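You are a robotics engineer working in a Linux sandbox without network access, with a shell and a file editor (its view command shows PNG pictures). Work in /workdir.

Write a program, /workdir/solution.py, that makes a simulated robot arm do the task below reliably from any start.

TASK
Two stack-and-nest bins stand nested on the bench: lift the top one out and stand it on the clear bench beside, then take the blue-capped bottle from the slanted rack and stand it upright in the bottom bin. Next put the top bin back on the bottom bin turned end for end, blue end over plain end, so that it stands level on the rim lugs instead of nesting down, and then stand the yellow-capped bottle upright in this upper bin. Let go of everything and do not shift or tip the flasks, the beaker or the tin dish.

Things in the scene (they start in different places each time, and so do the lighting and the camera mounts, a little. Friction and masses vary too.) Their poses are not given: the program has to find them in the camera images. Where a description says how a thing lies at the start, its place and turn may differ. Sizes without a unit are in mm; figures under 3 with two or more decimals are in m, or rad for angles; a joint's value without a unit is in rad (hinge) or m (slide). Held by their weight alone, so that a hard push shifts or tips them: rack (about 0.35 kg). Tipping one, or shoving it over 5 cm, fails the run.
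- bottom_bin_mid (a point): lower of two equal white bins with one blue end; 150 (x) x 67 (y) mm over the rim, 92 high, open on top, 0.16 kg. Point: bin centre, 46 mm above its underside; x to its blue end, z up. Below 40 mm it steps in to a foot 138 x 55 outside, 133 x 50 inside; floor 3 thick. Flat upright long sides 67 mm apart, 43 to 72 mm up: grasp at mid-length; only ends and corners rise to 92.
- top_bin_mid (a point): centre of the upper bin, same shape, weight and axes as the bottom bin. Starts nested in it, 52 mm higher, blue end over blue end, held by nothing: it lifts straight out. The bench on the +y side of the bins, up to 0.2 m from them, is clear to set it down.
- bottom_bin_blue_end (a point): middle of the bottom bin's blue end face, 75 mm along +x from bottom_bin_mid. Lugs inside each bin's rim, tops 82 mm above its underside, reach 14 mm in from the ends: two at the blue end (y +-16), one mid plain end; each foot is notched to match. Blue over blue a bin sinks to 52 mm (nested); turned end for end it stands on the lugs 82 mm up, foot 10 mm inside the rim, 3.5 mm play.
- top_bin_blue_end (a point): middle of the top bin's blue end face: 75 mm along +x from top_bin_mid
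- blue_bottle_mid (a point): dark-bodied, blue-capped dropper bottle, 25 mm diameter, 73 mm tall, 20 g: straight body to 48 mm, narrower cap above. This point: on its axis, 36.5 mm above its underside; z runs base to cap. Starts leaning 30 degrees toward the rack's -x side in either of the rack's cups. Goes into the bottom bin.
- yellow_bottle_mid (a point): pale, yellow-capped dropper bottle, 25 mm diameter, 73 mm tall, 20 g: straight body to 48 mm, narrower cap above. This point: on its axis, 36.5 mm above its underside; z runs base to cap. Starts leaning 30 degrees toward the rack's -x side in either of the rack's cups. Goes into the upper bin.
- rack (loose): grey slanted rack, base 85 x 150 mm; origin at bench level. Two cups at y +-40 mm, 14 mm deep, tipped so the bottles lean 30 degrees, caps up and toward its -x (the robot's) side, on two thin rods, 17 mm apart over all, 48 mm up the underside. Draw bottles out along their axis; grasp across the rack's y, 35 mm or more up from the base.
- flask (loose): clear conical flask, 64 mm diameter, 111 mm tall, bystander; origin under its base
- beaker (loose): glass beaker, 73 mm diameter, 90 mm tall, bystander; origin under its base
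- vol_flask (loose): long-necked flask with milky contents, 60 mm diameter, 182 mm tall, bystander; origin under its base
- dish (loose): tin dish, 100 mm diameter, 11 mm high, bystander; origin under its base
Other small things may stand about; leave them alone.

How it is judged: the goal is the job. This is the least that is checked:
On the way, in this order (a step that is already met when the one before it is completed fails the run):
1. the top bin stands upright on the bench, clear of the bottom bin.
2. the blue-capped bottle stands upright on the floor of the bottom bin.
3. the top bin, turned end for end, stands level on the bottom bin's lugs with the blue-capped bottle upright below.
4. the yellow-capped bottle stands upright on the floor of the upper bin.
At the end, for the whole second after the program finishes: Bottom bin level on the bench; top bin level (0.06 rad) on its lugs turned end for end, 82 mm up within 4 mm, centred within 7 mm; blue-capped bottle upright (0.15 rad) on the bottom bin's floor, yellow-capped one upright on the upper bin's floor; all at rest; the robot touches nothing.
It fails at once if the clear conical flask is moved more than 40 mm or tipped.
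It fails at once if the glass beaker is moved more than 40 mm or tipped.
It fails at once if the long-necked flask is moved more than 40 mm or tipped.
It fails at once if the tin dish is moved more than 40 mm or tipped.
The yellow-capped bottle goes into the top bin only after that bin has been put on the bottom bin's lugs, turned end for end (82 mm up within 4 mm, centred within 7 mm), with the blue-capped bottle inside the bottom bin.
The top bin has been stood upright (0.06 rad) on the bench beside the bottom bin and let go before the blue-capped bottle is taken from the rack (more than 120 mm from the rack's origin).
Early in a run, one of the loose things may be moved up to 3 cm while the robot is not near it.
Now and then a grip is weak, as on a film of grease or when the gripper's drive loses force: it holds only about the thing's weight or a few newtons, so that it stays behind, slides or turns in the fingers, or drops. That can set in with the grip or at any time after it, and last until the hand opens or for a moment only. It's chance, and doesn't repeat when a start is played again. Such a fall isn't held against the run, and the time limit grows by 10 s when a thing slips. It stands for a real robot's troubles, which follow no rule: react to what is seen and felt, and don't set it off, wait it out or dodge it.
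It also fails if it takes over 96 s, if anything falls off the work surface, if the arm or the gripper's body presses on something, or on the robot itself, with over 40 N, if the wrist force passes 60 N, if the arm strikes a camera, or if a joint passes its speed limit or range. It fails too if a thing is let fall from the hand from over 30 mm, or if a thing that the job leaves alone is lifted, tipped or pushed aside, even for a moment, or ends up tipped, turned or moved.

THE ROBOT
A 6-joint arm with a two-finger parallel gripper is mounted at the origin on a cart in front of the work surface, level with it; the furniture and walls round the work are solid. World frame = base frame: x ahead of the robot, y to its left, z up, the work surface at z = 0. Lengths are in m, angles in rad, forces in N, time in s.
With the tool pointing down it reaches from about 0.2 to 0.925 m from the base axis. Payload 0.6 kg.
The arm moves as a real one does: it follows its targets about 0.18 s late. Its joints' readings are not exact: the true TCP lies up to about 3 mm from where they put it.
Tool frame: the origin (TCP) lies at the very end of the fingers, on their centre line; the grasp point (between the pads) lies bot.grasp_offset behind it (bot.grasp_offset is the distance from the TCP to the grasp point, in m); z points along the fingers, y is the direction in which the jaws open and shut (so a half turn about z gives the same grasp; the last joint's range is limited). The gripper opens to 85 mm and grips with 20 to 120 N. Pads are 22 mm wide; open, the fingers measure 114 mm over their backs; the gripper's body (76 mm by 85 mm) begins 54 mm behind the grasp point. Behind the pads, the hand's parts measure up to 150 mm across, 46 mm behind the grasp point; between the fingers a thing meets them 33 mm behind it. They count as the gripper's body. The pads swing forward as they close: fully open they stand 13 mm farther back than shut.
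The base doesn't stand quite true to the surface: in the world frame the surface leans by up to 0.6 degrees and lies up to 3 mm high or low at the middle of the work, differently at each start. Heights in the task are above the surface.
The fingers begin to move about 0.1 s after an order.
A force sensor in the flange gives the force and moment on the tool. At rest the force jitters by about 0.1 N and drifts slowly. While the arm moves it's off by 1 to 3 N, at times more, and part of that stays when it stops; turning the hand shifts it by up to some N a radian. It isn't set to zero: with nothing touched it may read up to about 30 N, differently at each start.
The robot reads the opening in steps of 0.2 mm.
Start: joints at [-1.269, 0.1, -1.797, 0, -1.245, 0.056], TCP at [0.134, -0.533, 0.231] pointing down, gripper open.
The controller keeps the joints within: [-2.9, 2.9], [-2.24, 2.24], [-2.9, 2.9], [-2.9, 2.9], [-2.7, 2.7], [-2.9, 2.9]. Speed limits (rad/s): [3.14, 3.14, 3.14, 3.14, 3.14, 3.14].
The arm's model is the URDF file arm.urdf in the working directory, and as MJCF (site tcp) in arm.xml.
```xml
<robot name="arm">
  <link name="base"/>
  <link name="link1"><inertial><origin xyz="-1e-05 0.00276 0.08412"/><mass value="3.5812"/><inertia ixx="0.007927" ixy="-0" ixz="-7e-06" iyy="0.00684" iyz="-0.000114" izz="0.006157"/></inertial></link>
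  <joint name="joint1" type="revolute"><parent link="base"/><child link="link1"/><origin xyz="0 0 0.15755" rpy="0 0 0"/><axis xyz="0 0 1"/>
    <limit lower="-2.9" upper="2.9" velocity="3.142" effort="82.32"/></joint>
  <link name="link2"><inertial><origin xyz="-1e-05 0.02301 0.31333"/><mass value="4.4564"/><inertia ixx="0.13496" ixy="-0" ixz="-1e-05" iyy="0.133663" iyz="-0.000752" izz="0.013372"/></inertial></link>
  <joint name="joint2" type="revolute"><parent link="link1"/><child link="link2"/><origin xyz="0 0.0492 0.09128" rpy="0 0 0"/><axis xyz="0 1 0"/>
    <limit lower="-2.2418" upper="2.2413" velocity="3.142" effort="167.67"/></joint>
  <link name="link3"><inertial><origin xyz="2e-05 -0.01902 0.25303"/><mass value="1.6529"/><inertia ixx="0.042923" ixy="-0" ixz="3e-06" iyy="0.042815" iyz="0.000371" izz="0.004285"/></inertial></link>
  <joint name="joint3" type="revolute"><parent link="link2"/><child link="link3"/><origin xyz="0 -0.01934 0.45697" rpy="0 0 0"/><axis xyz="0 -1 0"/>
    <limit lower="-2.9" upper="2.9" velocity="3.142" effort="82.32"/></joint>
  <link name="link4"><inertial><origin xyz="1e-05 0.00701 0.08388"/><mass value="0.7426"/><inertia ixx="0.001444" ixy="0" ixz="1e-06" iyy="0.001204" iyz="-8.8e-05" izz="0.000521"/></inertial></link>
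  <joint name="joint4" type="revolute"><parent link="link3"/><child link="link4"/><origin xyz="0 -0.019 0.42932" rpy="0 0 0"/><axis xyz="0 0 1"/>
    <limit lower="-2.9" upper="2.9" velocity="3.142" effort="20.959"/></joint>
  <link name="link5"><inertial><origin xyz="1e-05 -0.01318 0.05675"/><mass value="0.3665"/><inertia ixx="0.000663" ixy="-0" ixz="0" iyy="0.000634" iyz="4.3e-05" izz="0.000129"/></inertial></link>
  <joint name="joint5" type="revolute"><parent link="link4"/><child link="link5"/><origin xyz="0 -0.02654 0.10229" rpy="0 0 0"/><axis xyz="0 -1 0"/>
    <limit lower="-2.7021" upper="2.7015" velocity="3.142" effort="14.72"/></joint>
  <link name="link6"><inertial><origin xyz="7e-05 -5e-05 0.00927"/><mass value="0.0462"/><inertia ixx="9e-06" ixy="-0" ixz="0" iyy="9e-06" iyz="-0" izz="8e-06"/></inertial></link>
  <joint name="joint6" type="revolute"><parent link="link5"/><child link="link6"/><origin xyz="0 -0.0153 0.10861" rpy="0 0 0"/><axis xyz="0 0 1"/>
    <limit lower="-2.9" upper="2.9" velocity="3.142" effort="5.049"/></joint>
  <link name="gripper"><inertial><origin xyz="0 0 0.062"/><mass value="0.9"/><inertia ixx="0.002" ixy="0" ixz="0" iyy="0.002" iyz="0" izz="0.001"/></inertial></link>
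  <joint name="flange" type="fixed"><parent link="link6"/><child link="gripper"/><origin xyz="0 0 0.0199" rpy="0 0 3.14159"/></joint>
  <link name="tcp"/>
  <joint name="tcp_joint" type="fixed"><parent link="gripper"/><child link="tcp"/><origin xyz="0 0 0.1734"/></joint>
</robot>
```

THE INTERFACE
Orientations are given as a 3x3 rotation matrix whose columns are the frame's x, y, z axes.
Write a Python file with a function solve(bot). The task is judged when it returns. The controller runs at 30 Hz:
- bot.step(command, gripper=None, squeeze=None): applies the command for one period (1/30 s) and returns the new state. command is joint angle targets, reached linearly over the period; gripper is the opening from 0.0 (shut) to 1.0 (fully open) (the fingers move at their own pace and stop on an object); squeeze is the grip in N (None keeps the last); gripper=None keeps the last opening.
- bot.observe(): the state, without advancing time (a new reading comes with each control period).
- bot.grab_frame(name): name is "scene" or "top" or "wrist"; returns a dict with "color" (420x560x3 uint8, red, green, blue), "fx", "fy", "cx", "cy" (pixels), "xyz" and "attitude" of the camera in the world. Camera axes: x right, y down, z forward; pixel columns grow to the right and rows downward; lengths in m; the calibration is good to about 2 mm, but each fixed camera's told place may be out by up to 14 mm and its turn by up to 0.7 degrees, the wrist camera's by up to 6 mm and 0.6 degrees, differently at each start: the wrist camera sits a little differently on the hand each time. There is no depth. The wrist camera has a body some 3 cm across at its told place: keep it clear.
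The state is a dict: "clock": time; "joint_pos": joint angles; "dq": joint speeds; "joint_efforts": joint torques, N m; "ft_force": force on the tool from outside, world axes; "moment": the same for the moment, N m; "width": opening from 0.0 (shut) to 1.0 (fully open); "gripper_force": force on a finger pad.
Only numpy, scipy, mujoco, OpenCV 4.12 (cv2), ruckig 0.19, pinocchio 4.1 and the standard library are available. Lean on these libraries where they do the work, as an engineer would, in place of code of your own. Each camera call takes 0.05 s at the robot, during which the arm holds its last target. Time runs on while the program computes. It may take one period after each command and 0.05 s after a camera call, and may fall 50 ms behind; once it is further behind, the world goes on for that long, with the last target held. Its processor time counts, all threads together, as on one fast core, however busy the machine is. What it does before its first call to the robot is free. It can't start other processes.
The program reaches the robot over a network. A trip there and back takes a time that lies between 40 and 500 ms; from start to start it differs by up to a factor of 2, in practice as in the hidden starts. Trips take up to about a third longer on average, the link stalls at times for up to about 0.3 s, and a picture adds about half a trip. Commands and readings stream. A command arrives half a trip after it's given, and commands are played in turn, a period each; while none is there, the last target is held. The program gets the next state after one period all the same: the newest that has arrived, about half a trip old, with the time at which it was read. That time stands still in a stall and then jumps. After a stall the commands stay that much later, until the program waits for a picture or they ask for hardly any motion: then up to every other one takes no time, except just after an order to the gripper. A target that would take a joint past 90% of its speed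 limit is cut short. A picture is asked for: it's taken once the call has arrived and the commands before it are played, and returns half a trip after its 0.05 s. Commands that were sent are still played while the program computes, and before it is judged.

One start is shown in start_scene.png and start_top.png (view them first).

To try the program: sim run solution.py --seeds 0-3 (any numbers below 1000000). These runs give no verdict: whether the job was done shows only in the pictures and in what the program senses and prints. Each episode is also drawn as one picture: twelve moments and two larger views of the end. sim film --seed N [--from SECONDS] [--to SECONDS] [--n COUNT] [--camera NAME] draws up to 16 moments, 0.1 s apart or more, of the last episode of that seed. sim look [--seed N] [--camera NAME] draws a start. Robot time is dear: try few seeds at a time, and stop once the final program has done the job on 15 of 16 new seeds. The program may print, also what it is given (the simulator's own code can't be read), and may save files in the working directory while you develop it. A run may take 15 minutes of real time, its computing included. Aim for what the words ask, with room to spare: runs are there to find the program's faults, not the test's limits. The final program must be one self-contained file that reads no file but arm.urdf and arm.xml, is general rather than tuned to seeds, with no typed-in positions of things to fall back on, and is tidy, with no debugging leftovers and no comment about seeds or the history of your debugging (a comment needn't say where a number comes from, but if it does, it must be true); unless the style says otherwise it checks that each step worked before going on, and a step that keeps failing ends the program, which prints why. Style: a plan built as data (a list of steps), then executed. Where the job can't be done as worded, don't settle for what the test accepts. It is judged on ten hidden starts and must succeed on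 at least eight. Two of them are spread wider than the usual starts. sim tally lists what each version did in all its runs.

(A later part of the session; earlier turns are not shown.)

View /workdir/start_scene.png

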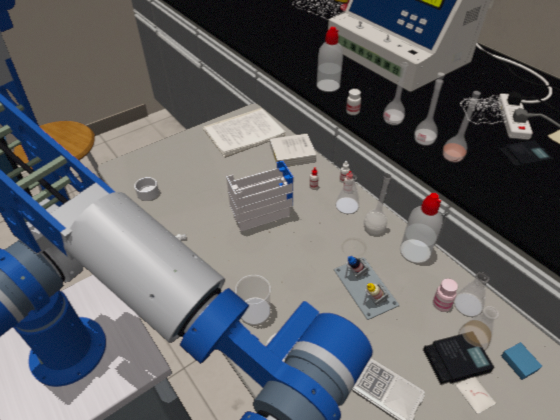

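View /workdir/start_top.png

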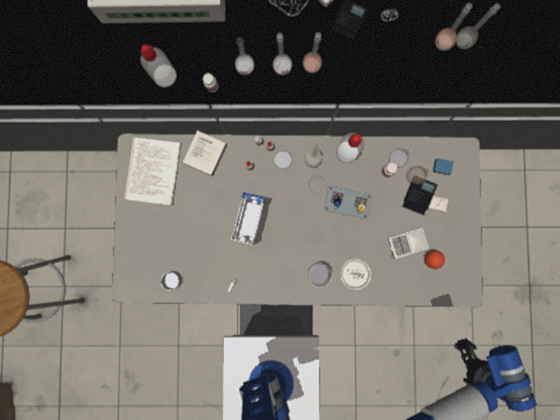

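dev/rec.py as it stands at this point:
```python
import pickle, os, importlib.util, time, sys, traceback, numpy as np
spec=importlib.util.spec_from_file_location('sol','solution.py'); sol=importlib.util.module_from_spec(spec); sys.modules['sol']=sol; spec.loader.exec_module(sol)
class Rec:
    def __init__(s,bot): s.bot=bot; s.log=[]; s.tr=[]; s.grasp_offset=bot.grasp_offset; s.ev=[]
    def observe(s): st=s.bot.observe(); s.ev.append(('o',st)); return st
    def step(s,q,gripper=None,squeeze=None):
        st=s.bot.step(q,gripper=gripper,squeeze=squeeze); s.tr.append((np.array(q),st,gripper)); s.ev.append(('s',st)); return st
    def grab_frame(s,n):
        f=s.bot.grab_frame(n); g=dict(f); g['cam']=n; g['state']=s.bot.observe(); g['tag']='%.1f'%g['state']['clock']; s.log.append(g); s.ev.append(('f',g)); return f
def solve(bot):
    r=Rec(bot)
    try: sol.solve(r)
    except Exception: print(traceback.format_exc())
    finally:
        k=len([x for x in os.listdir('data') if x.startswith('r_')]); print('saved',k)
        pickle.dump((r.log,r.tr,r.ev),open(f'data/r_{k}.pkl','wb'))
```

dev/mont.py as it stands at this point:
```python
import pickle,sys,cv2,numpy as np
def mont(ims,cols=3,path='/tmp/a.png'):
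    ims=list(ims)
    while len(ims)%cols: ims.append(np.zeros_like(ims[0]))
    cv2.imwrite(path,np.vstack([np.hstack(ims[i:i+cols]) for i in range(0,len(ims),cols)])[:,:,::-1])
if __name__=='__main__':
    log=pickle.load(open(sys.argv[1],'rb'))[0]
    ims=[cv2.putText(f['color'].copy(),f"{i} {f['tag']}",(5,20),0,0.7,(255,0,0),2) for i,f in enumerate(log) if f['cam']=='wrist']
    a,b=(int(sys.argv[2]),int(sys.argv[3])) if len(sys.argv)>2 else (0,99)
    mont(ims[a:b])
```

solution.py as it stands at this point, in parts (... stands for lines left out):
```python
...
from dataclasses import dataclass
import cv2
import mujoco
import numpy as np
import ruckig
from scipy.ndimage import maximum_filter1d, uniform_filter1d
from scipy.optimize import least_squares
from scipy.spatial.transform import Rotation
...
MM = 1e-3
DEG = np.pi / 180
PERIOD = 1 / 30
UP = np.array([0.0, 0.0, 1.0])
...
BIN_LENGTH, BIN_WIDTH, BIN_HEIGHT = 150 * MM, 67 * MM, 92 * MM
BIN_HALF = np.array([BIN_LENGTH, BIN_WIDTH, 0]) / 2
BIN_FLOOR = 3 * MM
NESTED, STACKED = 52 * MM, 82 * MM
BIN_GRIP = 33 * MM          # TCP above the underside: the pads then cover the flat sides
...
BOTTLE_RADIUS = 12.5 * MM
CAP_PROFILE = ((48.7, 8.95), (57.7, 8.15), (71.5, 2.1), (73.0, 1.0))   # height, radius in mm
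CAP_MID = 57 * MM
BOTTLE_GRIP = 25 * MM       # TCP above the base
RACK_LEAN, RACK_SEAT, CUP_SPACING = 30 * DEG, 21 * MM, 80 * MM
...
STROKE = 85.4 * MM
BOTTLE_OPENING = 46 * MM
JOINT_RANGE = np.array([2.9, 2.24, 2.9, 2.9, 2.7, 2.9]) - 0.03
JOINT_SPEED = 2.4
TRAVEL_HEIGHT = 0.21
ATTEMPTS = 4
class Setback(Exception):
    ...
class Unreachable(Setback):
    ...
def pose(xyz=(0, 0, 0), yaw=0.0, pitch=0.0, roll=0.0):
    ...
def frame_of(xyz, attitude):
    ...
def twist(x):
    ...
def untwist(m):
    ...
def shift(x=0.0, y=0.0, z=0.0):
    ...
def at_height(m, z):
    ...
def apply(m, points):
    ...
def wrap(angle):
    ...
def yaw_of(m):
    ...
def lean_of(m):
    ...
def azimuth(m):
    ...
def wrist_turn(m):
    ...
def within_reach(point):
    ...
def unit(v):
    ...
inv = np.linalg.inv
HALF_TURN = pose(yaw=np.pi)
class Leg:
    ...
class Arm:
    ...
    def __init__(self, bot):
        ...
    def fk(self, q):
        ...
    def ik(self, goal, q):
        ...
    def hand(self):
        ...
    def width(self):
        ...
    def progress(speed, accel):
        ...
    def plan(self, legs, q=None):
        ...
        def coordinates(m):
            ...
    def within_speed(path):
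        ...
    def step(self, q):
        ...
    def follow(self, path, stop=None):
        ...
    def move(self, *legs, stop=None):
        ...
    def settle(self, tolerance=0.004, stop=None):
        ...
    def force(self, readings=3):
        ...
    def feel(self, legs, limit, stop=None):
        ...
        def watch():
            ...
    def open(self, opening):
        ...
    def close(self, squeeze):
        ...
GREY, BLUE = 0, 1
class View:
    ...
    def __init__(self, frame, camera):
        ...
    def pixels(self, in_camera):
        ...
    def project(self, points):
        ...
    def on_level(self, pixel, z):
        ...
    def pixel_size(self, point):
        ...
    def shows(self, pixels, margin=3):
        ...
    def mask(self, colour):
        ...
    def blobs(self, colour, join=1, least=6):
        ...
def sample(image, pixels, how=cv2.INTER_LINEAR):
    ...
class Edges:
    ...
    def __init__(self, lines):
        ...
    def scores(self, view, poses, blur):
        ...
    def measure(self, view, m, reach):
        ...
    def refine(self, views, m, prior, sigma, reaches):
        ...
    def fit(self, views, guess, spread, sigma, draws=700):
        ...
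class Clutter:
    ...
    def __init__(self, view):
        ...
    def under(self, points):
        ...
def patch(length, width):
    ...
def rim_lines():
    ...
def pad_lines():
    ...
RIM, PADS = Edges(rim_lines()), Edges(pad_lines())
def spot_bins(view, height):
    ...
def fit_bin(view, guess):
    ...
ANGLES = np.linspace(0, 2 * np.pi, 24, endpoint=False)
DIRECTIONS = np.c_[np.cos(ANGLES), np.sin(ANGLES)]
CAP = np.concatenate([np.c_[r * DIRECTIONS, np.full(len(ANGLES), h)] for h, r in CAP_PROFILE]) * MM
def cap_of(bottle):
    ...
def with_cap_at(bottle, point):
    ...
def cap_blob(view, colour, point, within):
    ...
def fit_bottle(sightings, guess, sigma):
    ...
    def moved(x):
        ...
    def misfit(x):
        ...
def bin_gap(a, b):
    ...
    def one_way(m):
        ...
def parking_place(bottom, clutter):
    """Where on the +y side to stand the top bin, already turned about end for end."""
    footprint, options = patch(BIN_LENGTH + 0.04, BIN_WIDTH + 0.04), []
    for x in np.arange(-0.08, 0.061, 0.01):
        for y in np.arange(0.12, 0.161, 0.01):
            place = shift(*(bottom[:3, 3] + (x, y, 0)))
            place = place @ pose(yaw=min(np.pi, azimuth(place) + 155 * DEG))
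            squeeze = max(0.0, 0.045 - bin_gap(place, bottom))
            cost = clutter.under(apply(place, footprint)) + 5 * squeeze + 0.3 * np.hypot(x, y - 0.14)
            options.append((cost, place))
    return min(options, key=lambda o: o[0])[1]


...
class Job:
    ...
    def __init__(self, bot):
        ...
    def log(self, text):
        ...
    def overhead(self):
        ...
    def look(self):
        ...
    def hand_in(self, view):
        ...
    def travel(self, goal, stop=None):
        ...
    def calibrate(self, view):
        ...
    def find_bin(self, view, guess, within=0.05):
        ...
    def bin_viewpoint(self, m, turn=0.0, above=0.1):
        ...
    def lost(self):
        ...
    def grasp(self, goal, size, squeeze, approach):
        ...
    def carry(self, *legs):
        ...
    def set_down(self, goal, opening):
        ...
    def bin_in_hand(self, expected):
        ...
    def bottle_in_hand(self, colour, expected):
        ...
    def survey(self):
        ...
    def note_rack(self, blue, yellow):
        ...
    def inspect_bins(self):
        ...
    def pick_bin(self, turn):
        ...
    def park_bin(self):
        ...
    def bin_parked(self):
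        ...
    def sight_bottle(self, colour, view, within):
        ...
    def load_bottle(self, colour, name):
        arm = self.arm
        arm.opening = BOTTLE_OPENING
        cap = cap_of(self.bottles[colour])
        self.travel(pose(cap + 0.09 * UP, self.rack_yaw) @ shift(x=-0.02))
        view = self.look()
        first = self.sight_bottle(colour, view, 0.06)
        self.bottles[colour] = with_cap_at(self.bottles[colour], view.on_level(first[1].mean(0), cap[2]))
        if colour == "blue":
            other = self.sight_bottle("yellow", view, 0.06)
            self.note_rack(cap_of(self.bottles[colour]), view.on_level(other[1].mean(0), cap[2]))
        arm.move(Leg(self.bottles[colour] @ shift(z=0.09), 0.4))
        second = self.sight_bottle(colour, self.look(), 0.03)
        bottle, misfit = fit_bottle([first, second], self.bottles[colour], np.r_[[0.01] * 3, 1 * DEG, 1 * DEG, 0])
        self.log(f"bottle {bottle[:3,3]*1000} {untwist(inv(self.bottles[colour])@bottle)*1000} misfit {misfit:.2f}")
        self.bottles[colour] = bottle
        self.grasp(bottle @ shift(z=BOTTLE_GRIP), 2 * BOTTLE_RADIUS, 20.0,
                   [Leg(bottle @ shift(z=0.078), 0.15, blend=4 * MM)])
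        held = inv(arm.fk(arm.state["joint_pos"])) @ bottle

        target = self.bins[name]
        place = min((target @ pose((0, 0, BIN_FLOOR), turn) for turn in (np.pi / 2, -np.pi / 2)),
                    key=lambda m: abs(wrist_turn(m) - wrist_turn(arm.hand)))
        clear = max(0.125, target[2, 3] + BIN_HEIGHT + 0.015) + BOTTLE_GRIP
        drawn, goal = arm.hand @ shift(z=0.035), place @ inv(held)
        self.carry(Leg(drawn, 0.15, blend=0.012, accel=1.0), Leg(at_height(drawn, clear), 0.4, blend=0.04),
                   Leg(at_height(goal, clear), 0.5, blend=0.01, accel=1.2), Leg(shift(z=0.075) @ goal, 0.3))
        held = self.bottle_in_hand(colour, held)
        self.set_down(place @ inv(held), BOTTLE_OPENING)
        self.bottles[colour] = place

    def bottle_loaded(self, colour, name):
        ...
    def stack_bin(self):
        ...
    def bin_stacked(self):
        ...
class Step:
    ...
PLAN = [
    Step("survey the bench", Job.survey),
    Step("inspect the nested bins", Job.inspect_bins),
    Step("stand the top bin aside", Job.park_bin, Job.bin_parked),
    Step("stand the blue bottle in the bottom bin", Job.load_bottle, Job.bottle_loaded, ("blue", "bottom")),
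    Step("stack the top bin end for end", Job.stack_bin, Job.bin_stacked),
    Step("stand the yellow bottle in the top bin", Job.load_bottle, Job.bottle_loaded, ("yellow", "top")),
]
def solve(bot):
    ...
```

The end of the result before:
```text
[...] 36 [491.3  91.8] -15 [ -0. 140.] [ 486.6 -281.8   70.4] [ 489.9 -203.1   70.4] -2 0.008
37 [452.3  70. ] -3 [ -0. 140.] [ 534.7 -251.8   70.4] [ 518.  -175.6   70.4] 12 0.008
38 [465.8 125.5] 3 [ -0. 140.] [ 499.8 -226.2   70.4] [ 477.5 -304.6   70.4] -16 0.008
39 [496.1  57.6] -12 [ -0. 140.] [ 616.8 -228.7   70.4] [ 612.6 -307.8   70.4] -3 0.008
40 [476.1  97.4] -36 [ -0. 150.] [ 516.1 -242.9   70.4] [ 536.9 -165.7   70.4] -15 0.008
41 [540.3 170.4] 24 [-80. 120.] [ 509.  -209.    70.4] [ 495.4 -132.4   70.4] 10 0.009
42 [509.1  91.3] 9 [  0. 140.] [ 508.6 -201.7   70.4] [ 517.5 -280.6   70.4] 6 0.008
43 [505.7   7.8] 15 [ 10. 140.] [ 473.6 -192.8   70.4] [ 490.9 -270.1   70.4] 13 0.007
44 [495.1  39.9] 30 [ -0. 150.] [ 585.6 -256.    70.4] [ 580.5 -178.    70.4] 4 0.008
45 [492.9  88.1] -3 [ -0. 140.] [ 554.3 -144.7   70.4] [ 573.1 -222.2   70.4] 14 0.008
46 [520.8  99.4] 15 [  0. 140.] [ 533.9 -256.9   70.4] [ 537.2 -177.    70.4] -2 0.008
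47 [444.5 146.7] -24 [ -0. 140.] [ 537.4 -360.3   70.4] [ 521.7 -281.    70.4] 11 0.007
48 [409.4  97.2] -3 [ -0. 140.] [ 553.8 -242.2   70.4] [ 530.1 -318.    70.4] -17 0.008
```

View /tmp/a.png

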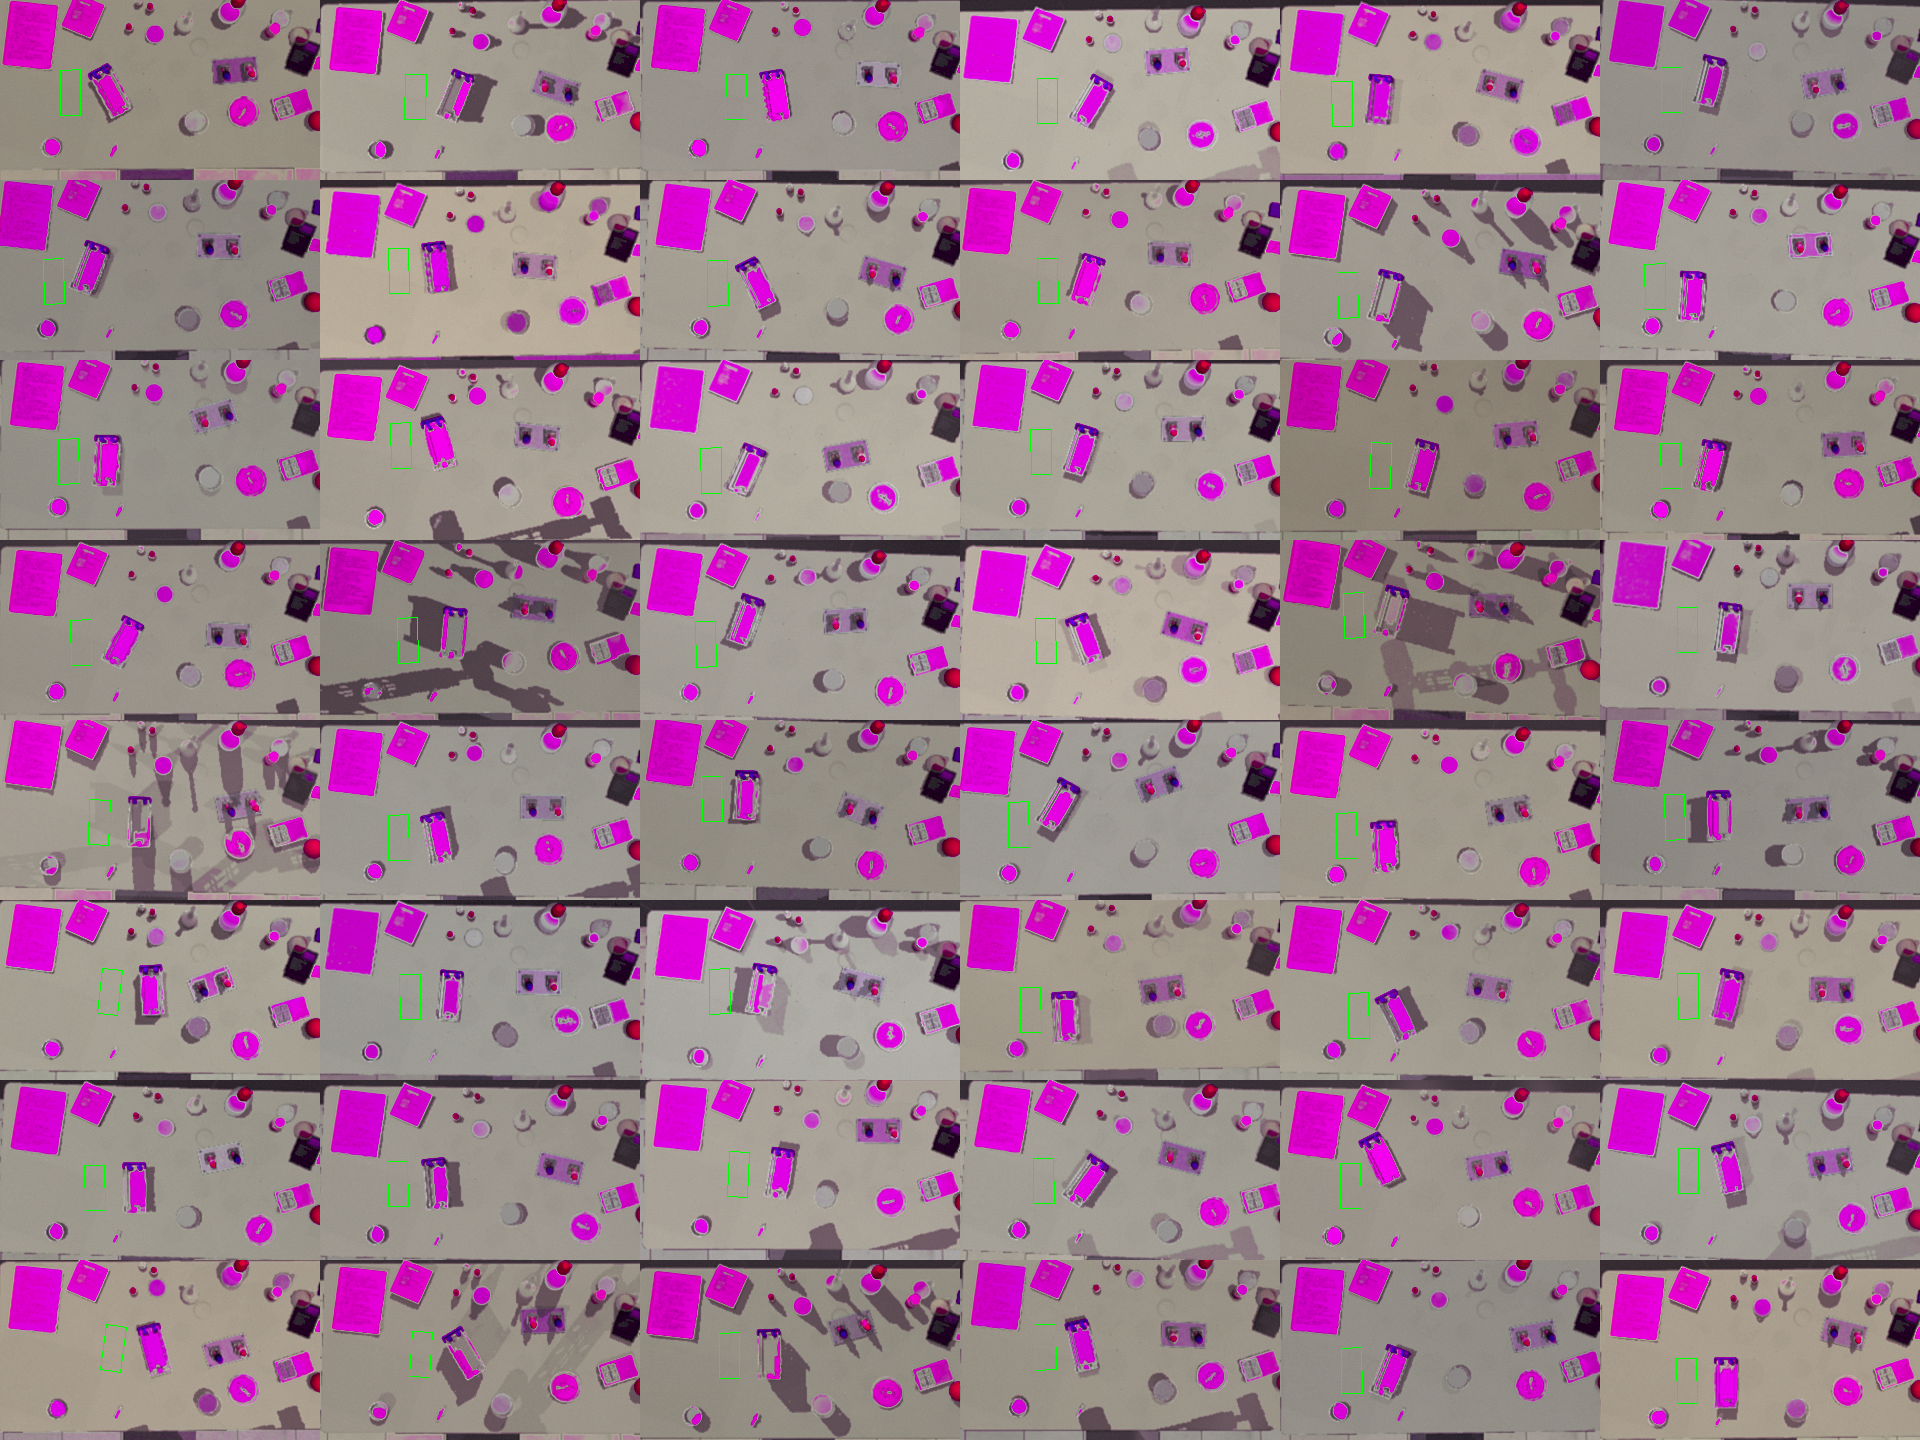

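```bash
cd /workdir; python3 - <<'E'
s=open('solution.py').read()
s=s.replace("footprint, options = patch(BIN_LENGTH + 0.04, BIN_WIDTH + 0.04), []","footprint, options = np.vstack([patch(BIN_LENGTH + d, BIN_WIDTH + d) for d in (0.03, 0.07)]), []")
s=s.replace('''        arm.move(Leg(self.bottles[colour] @ shift(z=0.09), 0.4))''','''        grip = pose((0, 0, BOTTLE_GRIP + 11 * MM), pitch=6 * DEG) @ shift(z=-11 * MM)
        arm.move(Leg(self.bottles[colour] @ shift(z=0.065) @ grip, 0.4))''')
s=s.replace('''        self.grasp(bottle @ shift(z=BOTTLE_GRIP), 2 * BOTTLE_RADIUS, 20.0,
                   [Leg(bottle @ shift(z=0.078), 0.15, blend=4 * MM)])''','''        self.grasp(bottle @ grip, 2 * BOTTLE_RADIUS, 20.0,
                   [Leg(bottle @ shift(z=0.053) @ grip, 0.15, blend=4 * MM)])''')
s=s.replace('''        drawn, goal = arm.hand @ shift(z=0.035), place @ inv(held)''','''        place = place @ shift(x=-2.5 * MM)
        drawn, goal = shift(*(0.035 * bottle[:3, 2])) @ arm.hand, place @ inv(held)''')
open('solution.py','w').write(s)
E
sim run dev/rec.py --seeds 23,27,31
```

```text
seed 23: ran (40.65 s, 0.17 s of it while the program computed)
  peaks (forces smoothed over 0.04 s; joint_speed as a share of its limit): {'wrist_N': 12.29, 'joint_speed': 0.75}
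  printed:
      0.0 s  done: survey the bench
      2.3 s  pads [-1.7  0.7  7.5 -1.5  3.7 -2.2] agree 0.99
      2.3 s  bin [574.6 117.4  52.7] [-13.9  -0.4  -0.3] agree 0.85
      2.3 s  done: inspect the nested bins
      4.8 s  closed 66.7 force 30.3
      8.6 s  bin in hand [-0.3  0.3 -0.2 -0.6  9.9 -0.9] agree 0.71
      9.9 s  set down touched True gap -0.1
     11.4 s  bin [575.3 118.8   0.4] [-14.   -0.2   0.1] agree 0.89
     11.4 s  bin [575.2 259.    0.6] [179.   0.  -0.] agree 0.88
     11.4 s  done: stand the top bin aside
     14.7 s  bottle [ 620.9 -246.    28.5] [ 4.  -0.8  6.3 -7.1 -6.2 -0. ] misfit 0.49
     16.4 s  closed 23.5 force 19.8
     18.6 s  bottle in hand [-0.2  0.  -0.1  0.  21.7  0. ] misfit 0.42
     20.2 s  set down touched True gap 2.4
     21.5 s  bin [575.4 117.1   0.4] [-13.9  -0.4  -0.2] agree 0.91
     21.5 s  standing [0.7 0.4 9.2] misfit 0.19
     21.5 s  done: stand the blue bottle in the bottom bin
     23.2 s  bin [575.7 258.4   0.3] [178.9   0.8   0.1] agree 0.85
     25.6 s  closed 66.7 force 32.1
     27.1 s  bin in hand [  1.2  -0.3  -0.6   0.3 -17.3  -0.5] agree 0.65
     28.5 s  set down touched True gap 0.6
     29.8 s  bin [576.2 117.7  82.8] [166.2   0.6   0.2] agree 0.89
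     29.8 s  stacked [-1.2 -0.5 82.4 -0.3  3.8  1.2]
     29.8 s  done: stack the top bin end for end
     32.3 s  bottle [ 623.2 -165.8   27.5] [  3.1  -1.1   5.7 -11.6   5.4  -0. ] misfit 0.43
     34.0 s  closed 23.5 force 19.7
     36.3 s  bottle in hand [-0.1  0.   0.1  0.  19.1 -0. ] misfit 0.47
     37.8 s  set down touched True gap 2.9
     39.1 s  bin [576.3 117.4  82.4] [166.1   0.5   0.4] agree 0.87
     39.1 s  standing [-1.3  0.8  9.7] misfit 0.28
     39.1 s  done: stand the yellow bottle in the top bin
    saved 2
seed 27: ran (41.59 s, 0.24 s of it while the program computed)
  peaks (forces smoothed over 0.04 s; joint_speed as a share of its limit): {'wrist_N': 15.92, 'joint_speed': 0.75}
  printed:
      0.0 s  done: survey the bench
      2.2 s  pads [-0.3 -2.3  0.4 -1.1  1.7  0.6] agree 1.00
      2.2 s  bin [560.5 137.2  53.7] [-1.4 -0.8  0.3] agree 0.89
      2.2 s  done: inspect the nested bins
      4.8 s  closed 66.7 force 30.0
      8.4 s  bin in hand [-1.5  0.2  0.4 -0.8  7.8  3. ] agree 0.71
      9.5 s  set down touched True gap 1.1
     11.0 s  bin [558.4 140.6   1.2] [-1.5  0.   0.8] agree 0.82
     11.0 s  bin [548.9 269.3   3.9] [-179.8   -0.5   -1. ] agree 0.90
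     11.0 s  done: stand the top bin aside
     14.2 s  bottle [ 518.2 -280.5   23.9] [  1.7  -0.3   2.4  -1.9 -28.4   0. ] misfit 0.50
     15.9 s  closed 23.5 force 19.7
     18.4 s  bottle in hand [-0.1  0.   0.2 -0.   7.3  0. ] misfit 0.39
     20.2 s  set down touched True gap -0.4
     21.6 s  bin [560.5 139.7   1.8] [-1.4 -0.8  0.9] agree 0.74
     21.6 s  standing [-0.8  0.6 12.3] misfit 0.15
     21.6 s  done: stand the blue bottle in the bottom bin
     23.2 s  bin [552.6 266.9   2.5] [-180.     0.8   -0.3] agree 0.89
     25.6 s  closed 66.7 force 31.6
     27.1 s  bin in hand [  1.7  -0.3   0.    0.  -10.4  -1.8] agree 0.66
     28.5 s  set down touched True gap 0.5
     29.7 s  bin [561.5 137.9  83.9] [178.9   1.   -0.3] agree 0.86
     29.7 s  stacked [-2.1  0.6 82.2 10.3  3.8  6. ]
     29.7 s  done: stack the top bin end for end
     32.3 s  bottle [ 543.8 -203.5   24. ] [ 0.7 -0.2  3.1 -1.8 -1.4 -0. ] misfit 0.30
     34.2 s  closed 23.5 force 19.7
     36.7 s  bottle in hand [-0.1  0.  -0.6  0.  -3.3 -0. ] misfit 0.49
     38.5 s  set down touched True gap 2.0
     40.0 s  bin [560.7 139.6  83.9] [178.7   0.6  -0.6] agree 0.76
     40.0 s  standing [-3.2  2.8  6.2] misfit 0.22
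     40.0 s  done: stand the yellow bottle in the top bin
    saved 3
seed 31: ran (40.83 s, 0.27 s of it while the program computed)
  peaks (forces smoothed over 0.04 s; joint_speed as a share of its limit): {'wrist_N': 13.5, 'joint_speed': 0.74}
  printed:
      0.0 s  done: survey the bench
      2.1 s  pads [ 2.6 -3.1  2.9 -3.5  2.  -6.3] agree 0.95
      2.1 s  bin [525.1   1.   51.5] [ 3.2 -0.7  0.1] agree 0.86
      2.1 s  done: inspect the nested bins
      4.6 s  closed 66.7 force 29.6
      8.0 s  bin in hand [-1.   0.   0.2 -0.1  6.2  0.3] agree 0.68
      9.2 s  set down touched True gap 1.9
     11.1 s  bin [526.    3.6  -1.3] [ 3.2 -0.8  0.6] agree 0.79
     11.1 s  bin [525.6 142.5   1.4] [170.1   0.1  -0.5] agree 0.88
     11.1 s  done: stand the top bin aside
     14.2 s  bottle [ 546.9 -161.2   22.3] [  0.1  -0.7   1.5  -4.1 -12.8   0. ] misfit 0.59
     16.0 s  closed 23.5 force 19.9
     18.2 s  bottle in hand [ 1.6 -0.   2.2 -0.   2.7  0. ] misfit 0.36
     19.8 s  set down touched True gap 1.5
     21.2 s  bin [526.1   2.1  -0.6] [ 3.2 -0.9  0.3] agree 0.75
     21.2 s  standing [2.  1.1 9.9] misfit 0.22
     21.2 s  done: stand the blue bottle in the bottom bin
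     23.1 s  bin [526.6 140.9  -0.1] [169.9   0.7  -0.2] agree 0.87
     25.5 s  closed 66.7 force 31.4
     27.1 s  bin in hand [  1.   -0.3   0.2  -0.3 -10.7  -1.6] agree 0.61
     28.5 s  set down touched True gap 0.8
     29.8 s  bin [526.5   1.2  81.6] [-176.8    0.9   -0. ] agree 0.86
     29.8 s  stacked [-1.7  0.5 82.2  5.1 -0.5  0.7]
     29.8 s  done: stack the top bin end for end
     32.2 s  bottle [ 573.7 -236.7   22.7] [-0.2 -0.5  2.1 -1.9 -2.2  0. ] misfit 0.46
     34.0 s  closed 23.5 force 19.7
     36.3 s  bottle in hand [ 1.   0.   1.  -0.  -0.9  0. ] misfit 0.47
     38.0 s  set down touched True gap 1.5
     39.3 s  bin [527.    2.1  81.6] [-176.9    1.    -0.2] agree 0.81
     39.3 s  standing [-1.9  3.   2.4] misfit 0.17
     39.3 s  done: stand the yellow bottle in the top bin
    saved 1
seed 23 drawn, picture: /workdir/pics/film_7_23.png
seed 27 drawn, picture: /workdir/pics/film_7_27.png
seed 31 drawn, picture: /workdir/pics/film_7_31.png
3 run
```

```bash
cd /workdir; python3 dev/mont.py data/r_2.pkl 1 16
```

View /tmp/a.png

View /workdir/pics/film_7_27.png

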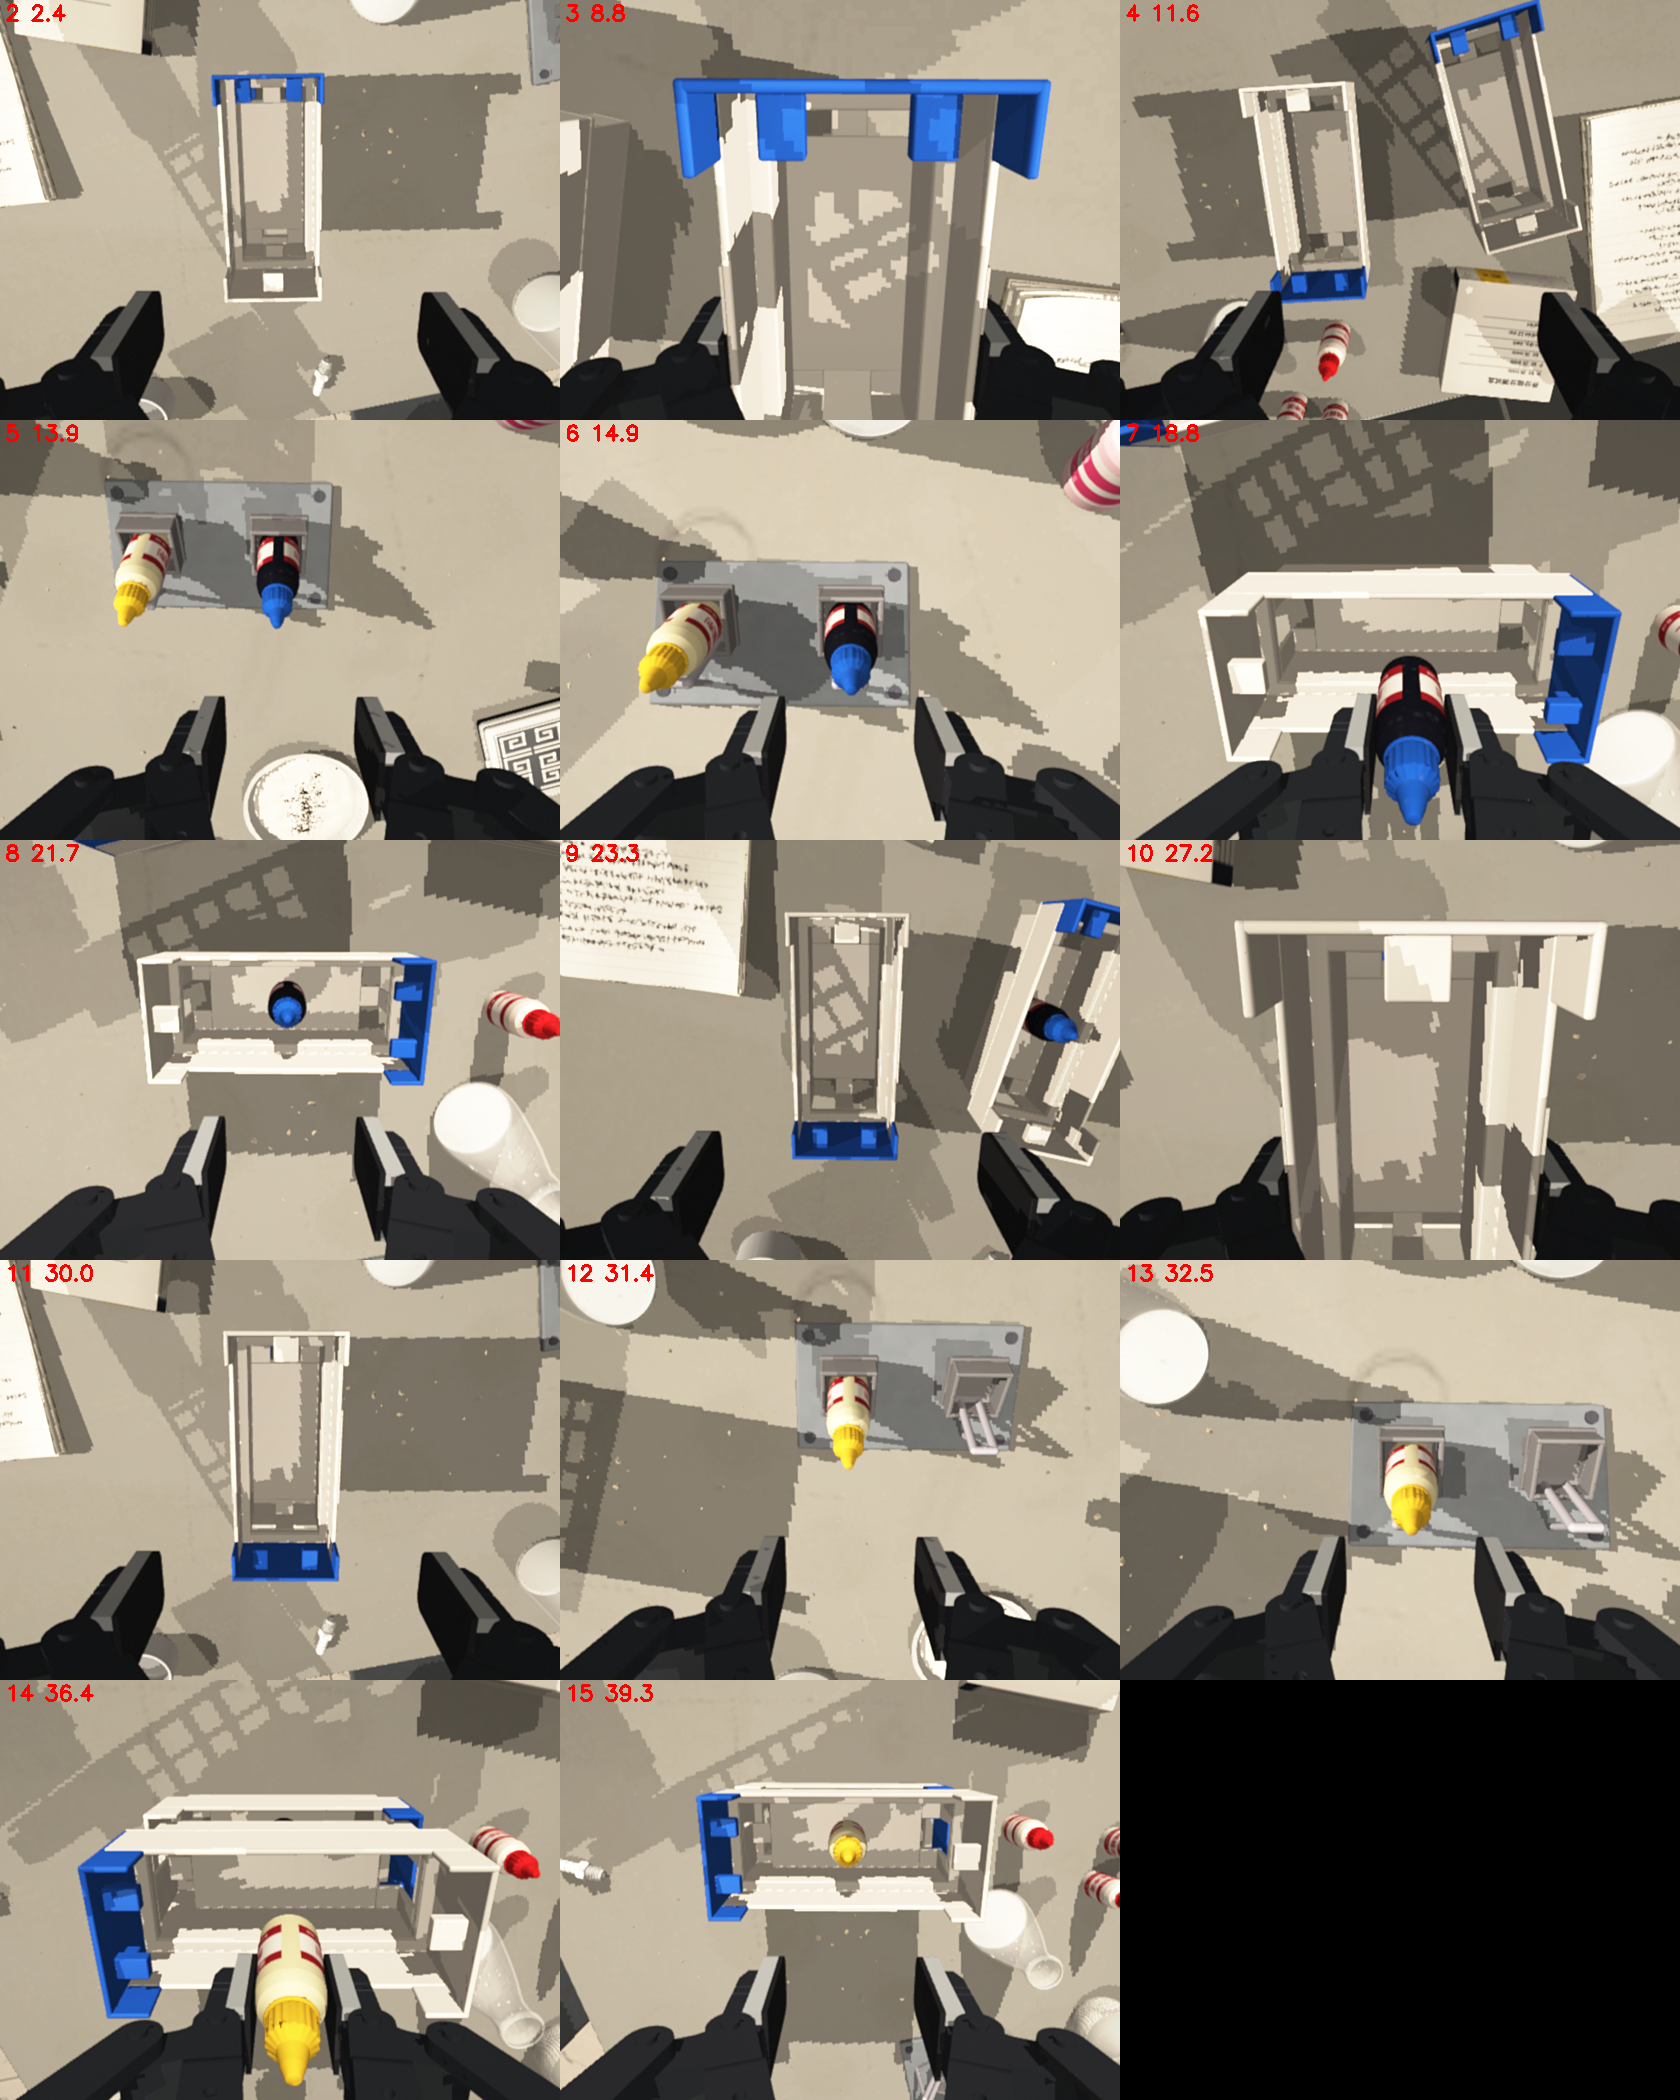

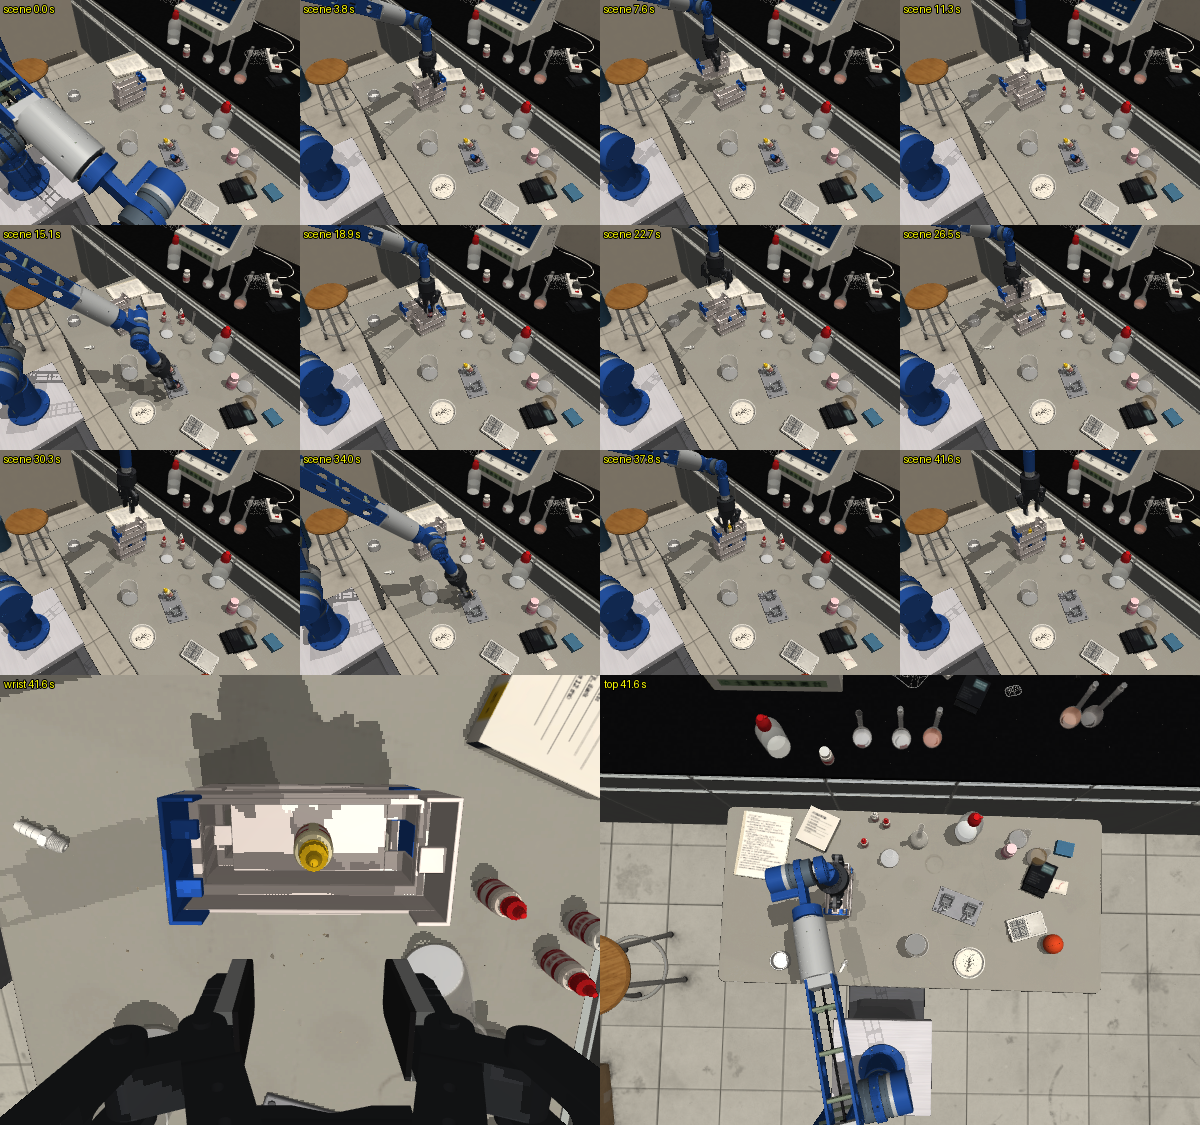

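```bash
cd /workdir; cat > dev/t3.py <<'E'
import sys,time,pickle; sys.path[:0]=['.','dev']
from solution import *
np.set_printoptions(precision=1,suppress=True)
log,tr,ev=pickle.load(open('data/r_2.pkl','rb'))
class B:
    def observe(s): return ev[0][1]
j=Job(B()); j.mount=j.told_mount=inv(j.arm.hand)@frame_of(log[0]['xyz'],log[0]['attitude'])
V=lambda f:View(f,frame_of(f['xyz'],f['attitude'])@inv(j.told_mount)@j.mount)
j.calibrate(V(log[2])); v=V(log[5])
P=np.array([v.on_level(np.array(p),0.009) for p in [(107,59),(334,65),(331,190),(120,187)]]); print(P*1e3,P.mean(0)*1e3,'bottle bases mid',(620.9+623.2)/2,(-246-165.8)/2)
for k in range(4):
    log,tr,ev=pickle.load(open(f'data/r_{k}.pkl','rb')); t=np.array([s['clock'] for c,s,g in tr]); print('first pictures',log[0]['tag'],log[1]['state']['clock']-log[0]['state']['clock'],'stalled readings',(np.diff(t)==0).sum())
E
python3 dev/t3.py; cp solution.py dev/v1.py
```

```text
  0.0 s  pads [-1.7  0.7  7.5 -1.5  3.7 -2.2] agree 0.99
[[ 661.6 -135.7    9. ]
 [ 655.  -282.5    9. ]
 [ 571.3 -281.9    9. ]
 [ 576.4 -133.2    9. ]] [ 616.1 -208.3    9. ] bottle bases mid 622.05 -205.9
first pictures 0.1 0.14159999999999998 stalled readings 2
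first pictures 0.1 0.15 stalled readings 19
first pictures 0.1 0.1583 stalled readings 12
first pictures 0.1 0.14159999999999998 stalled readings 23
```

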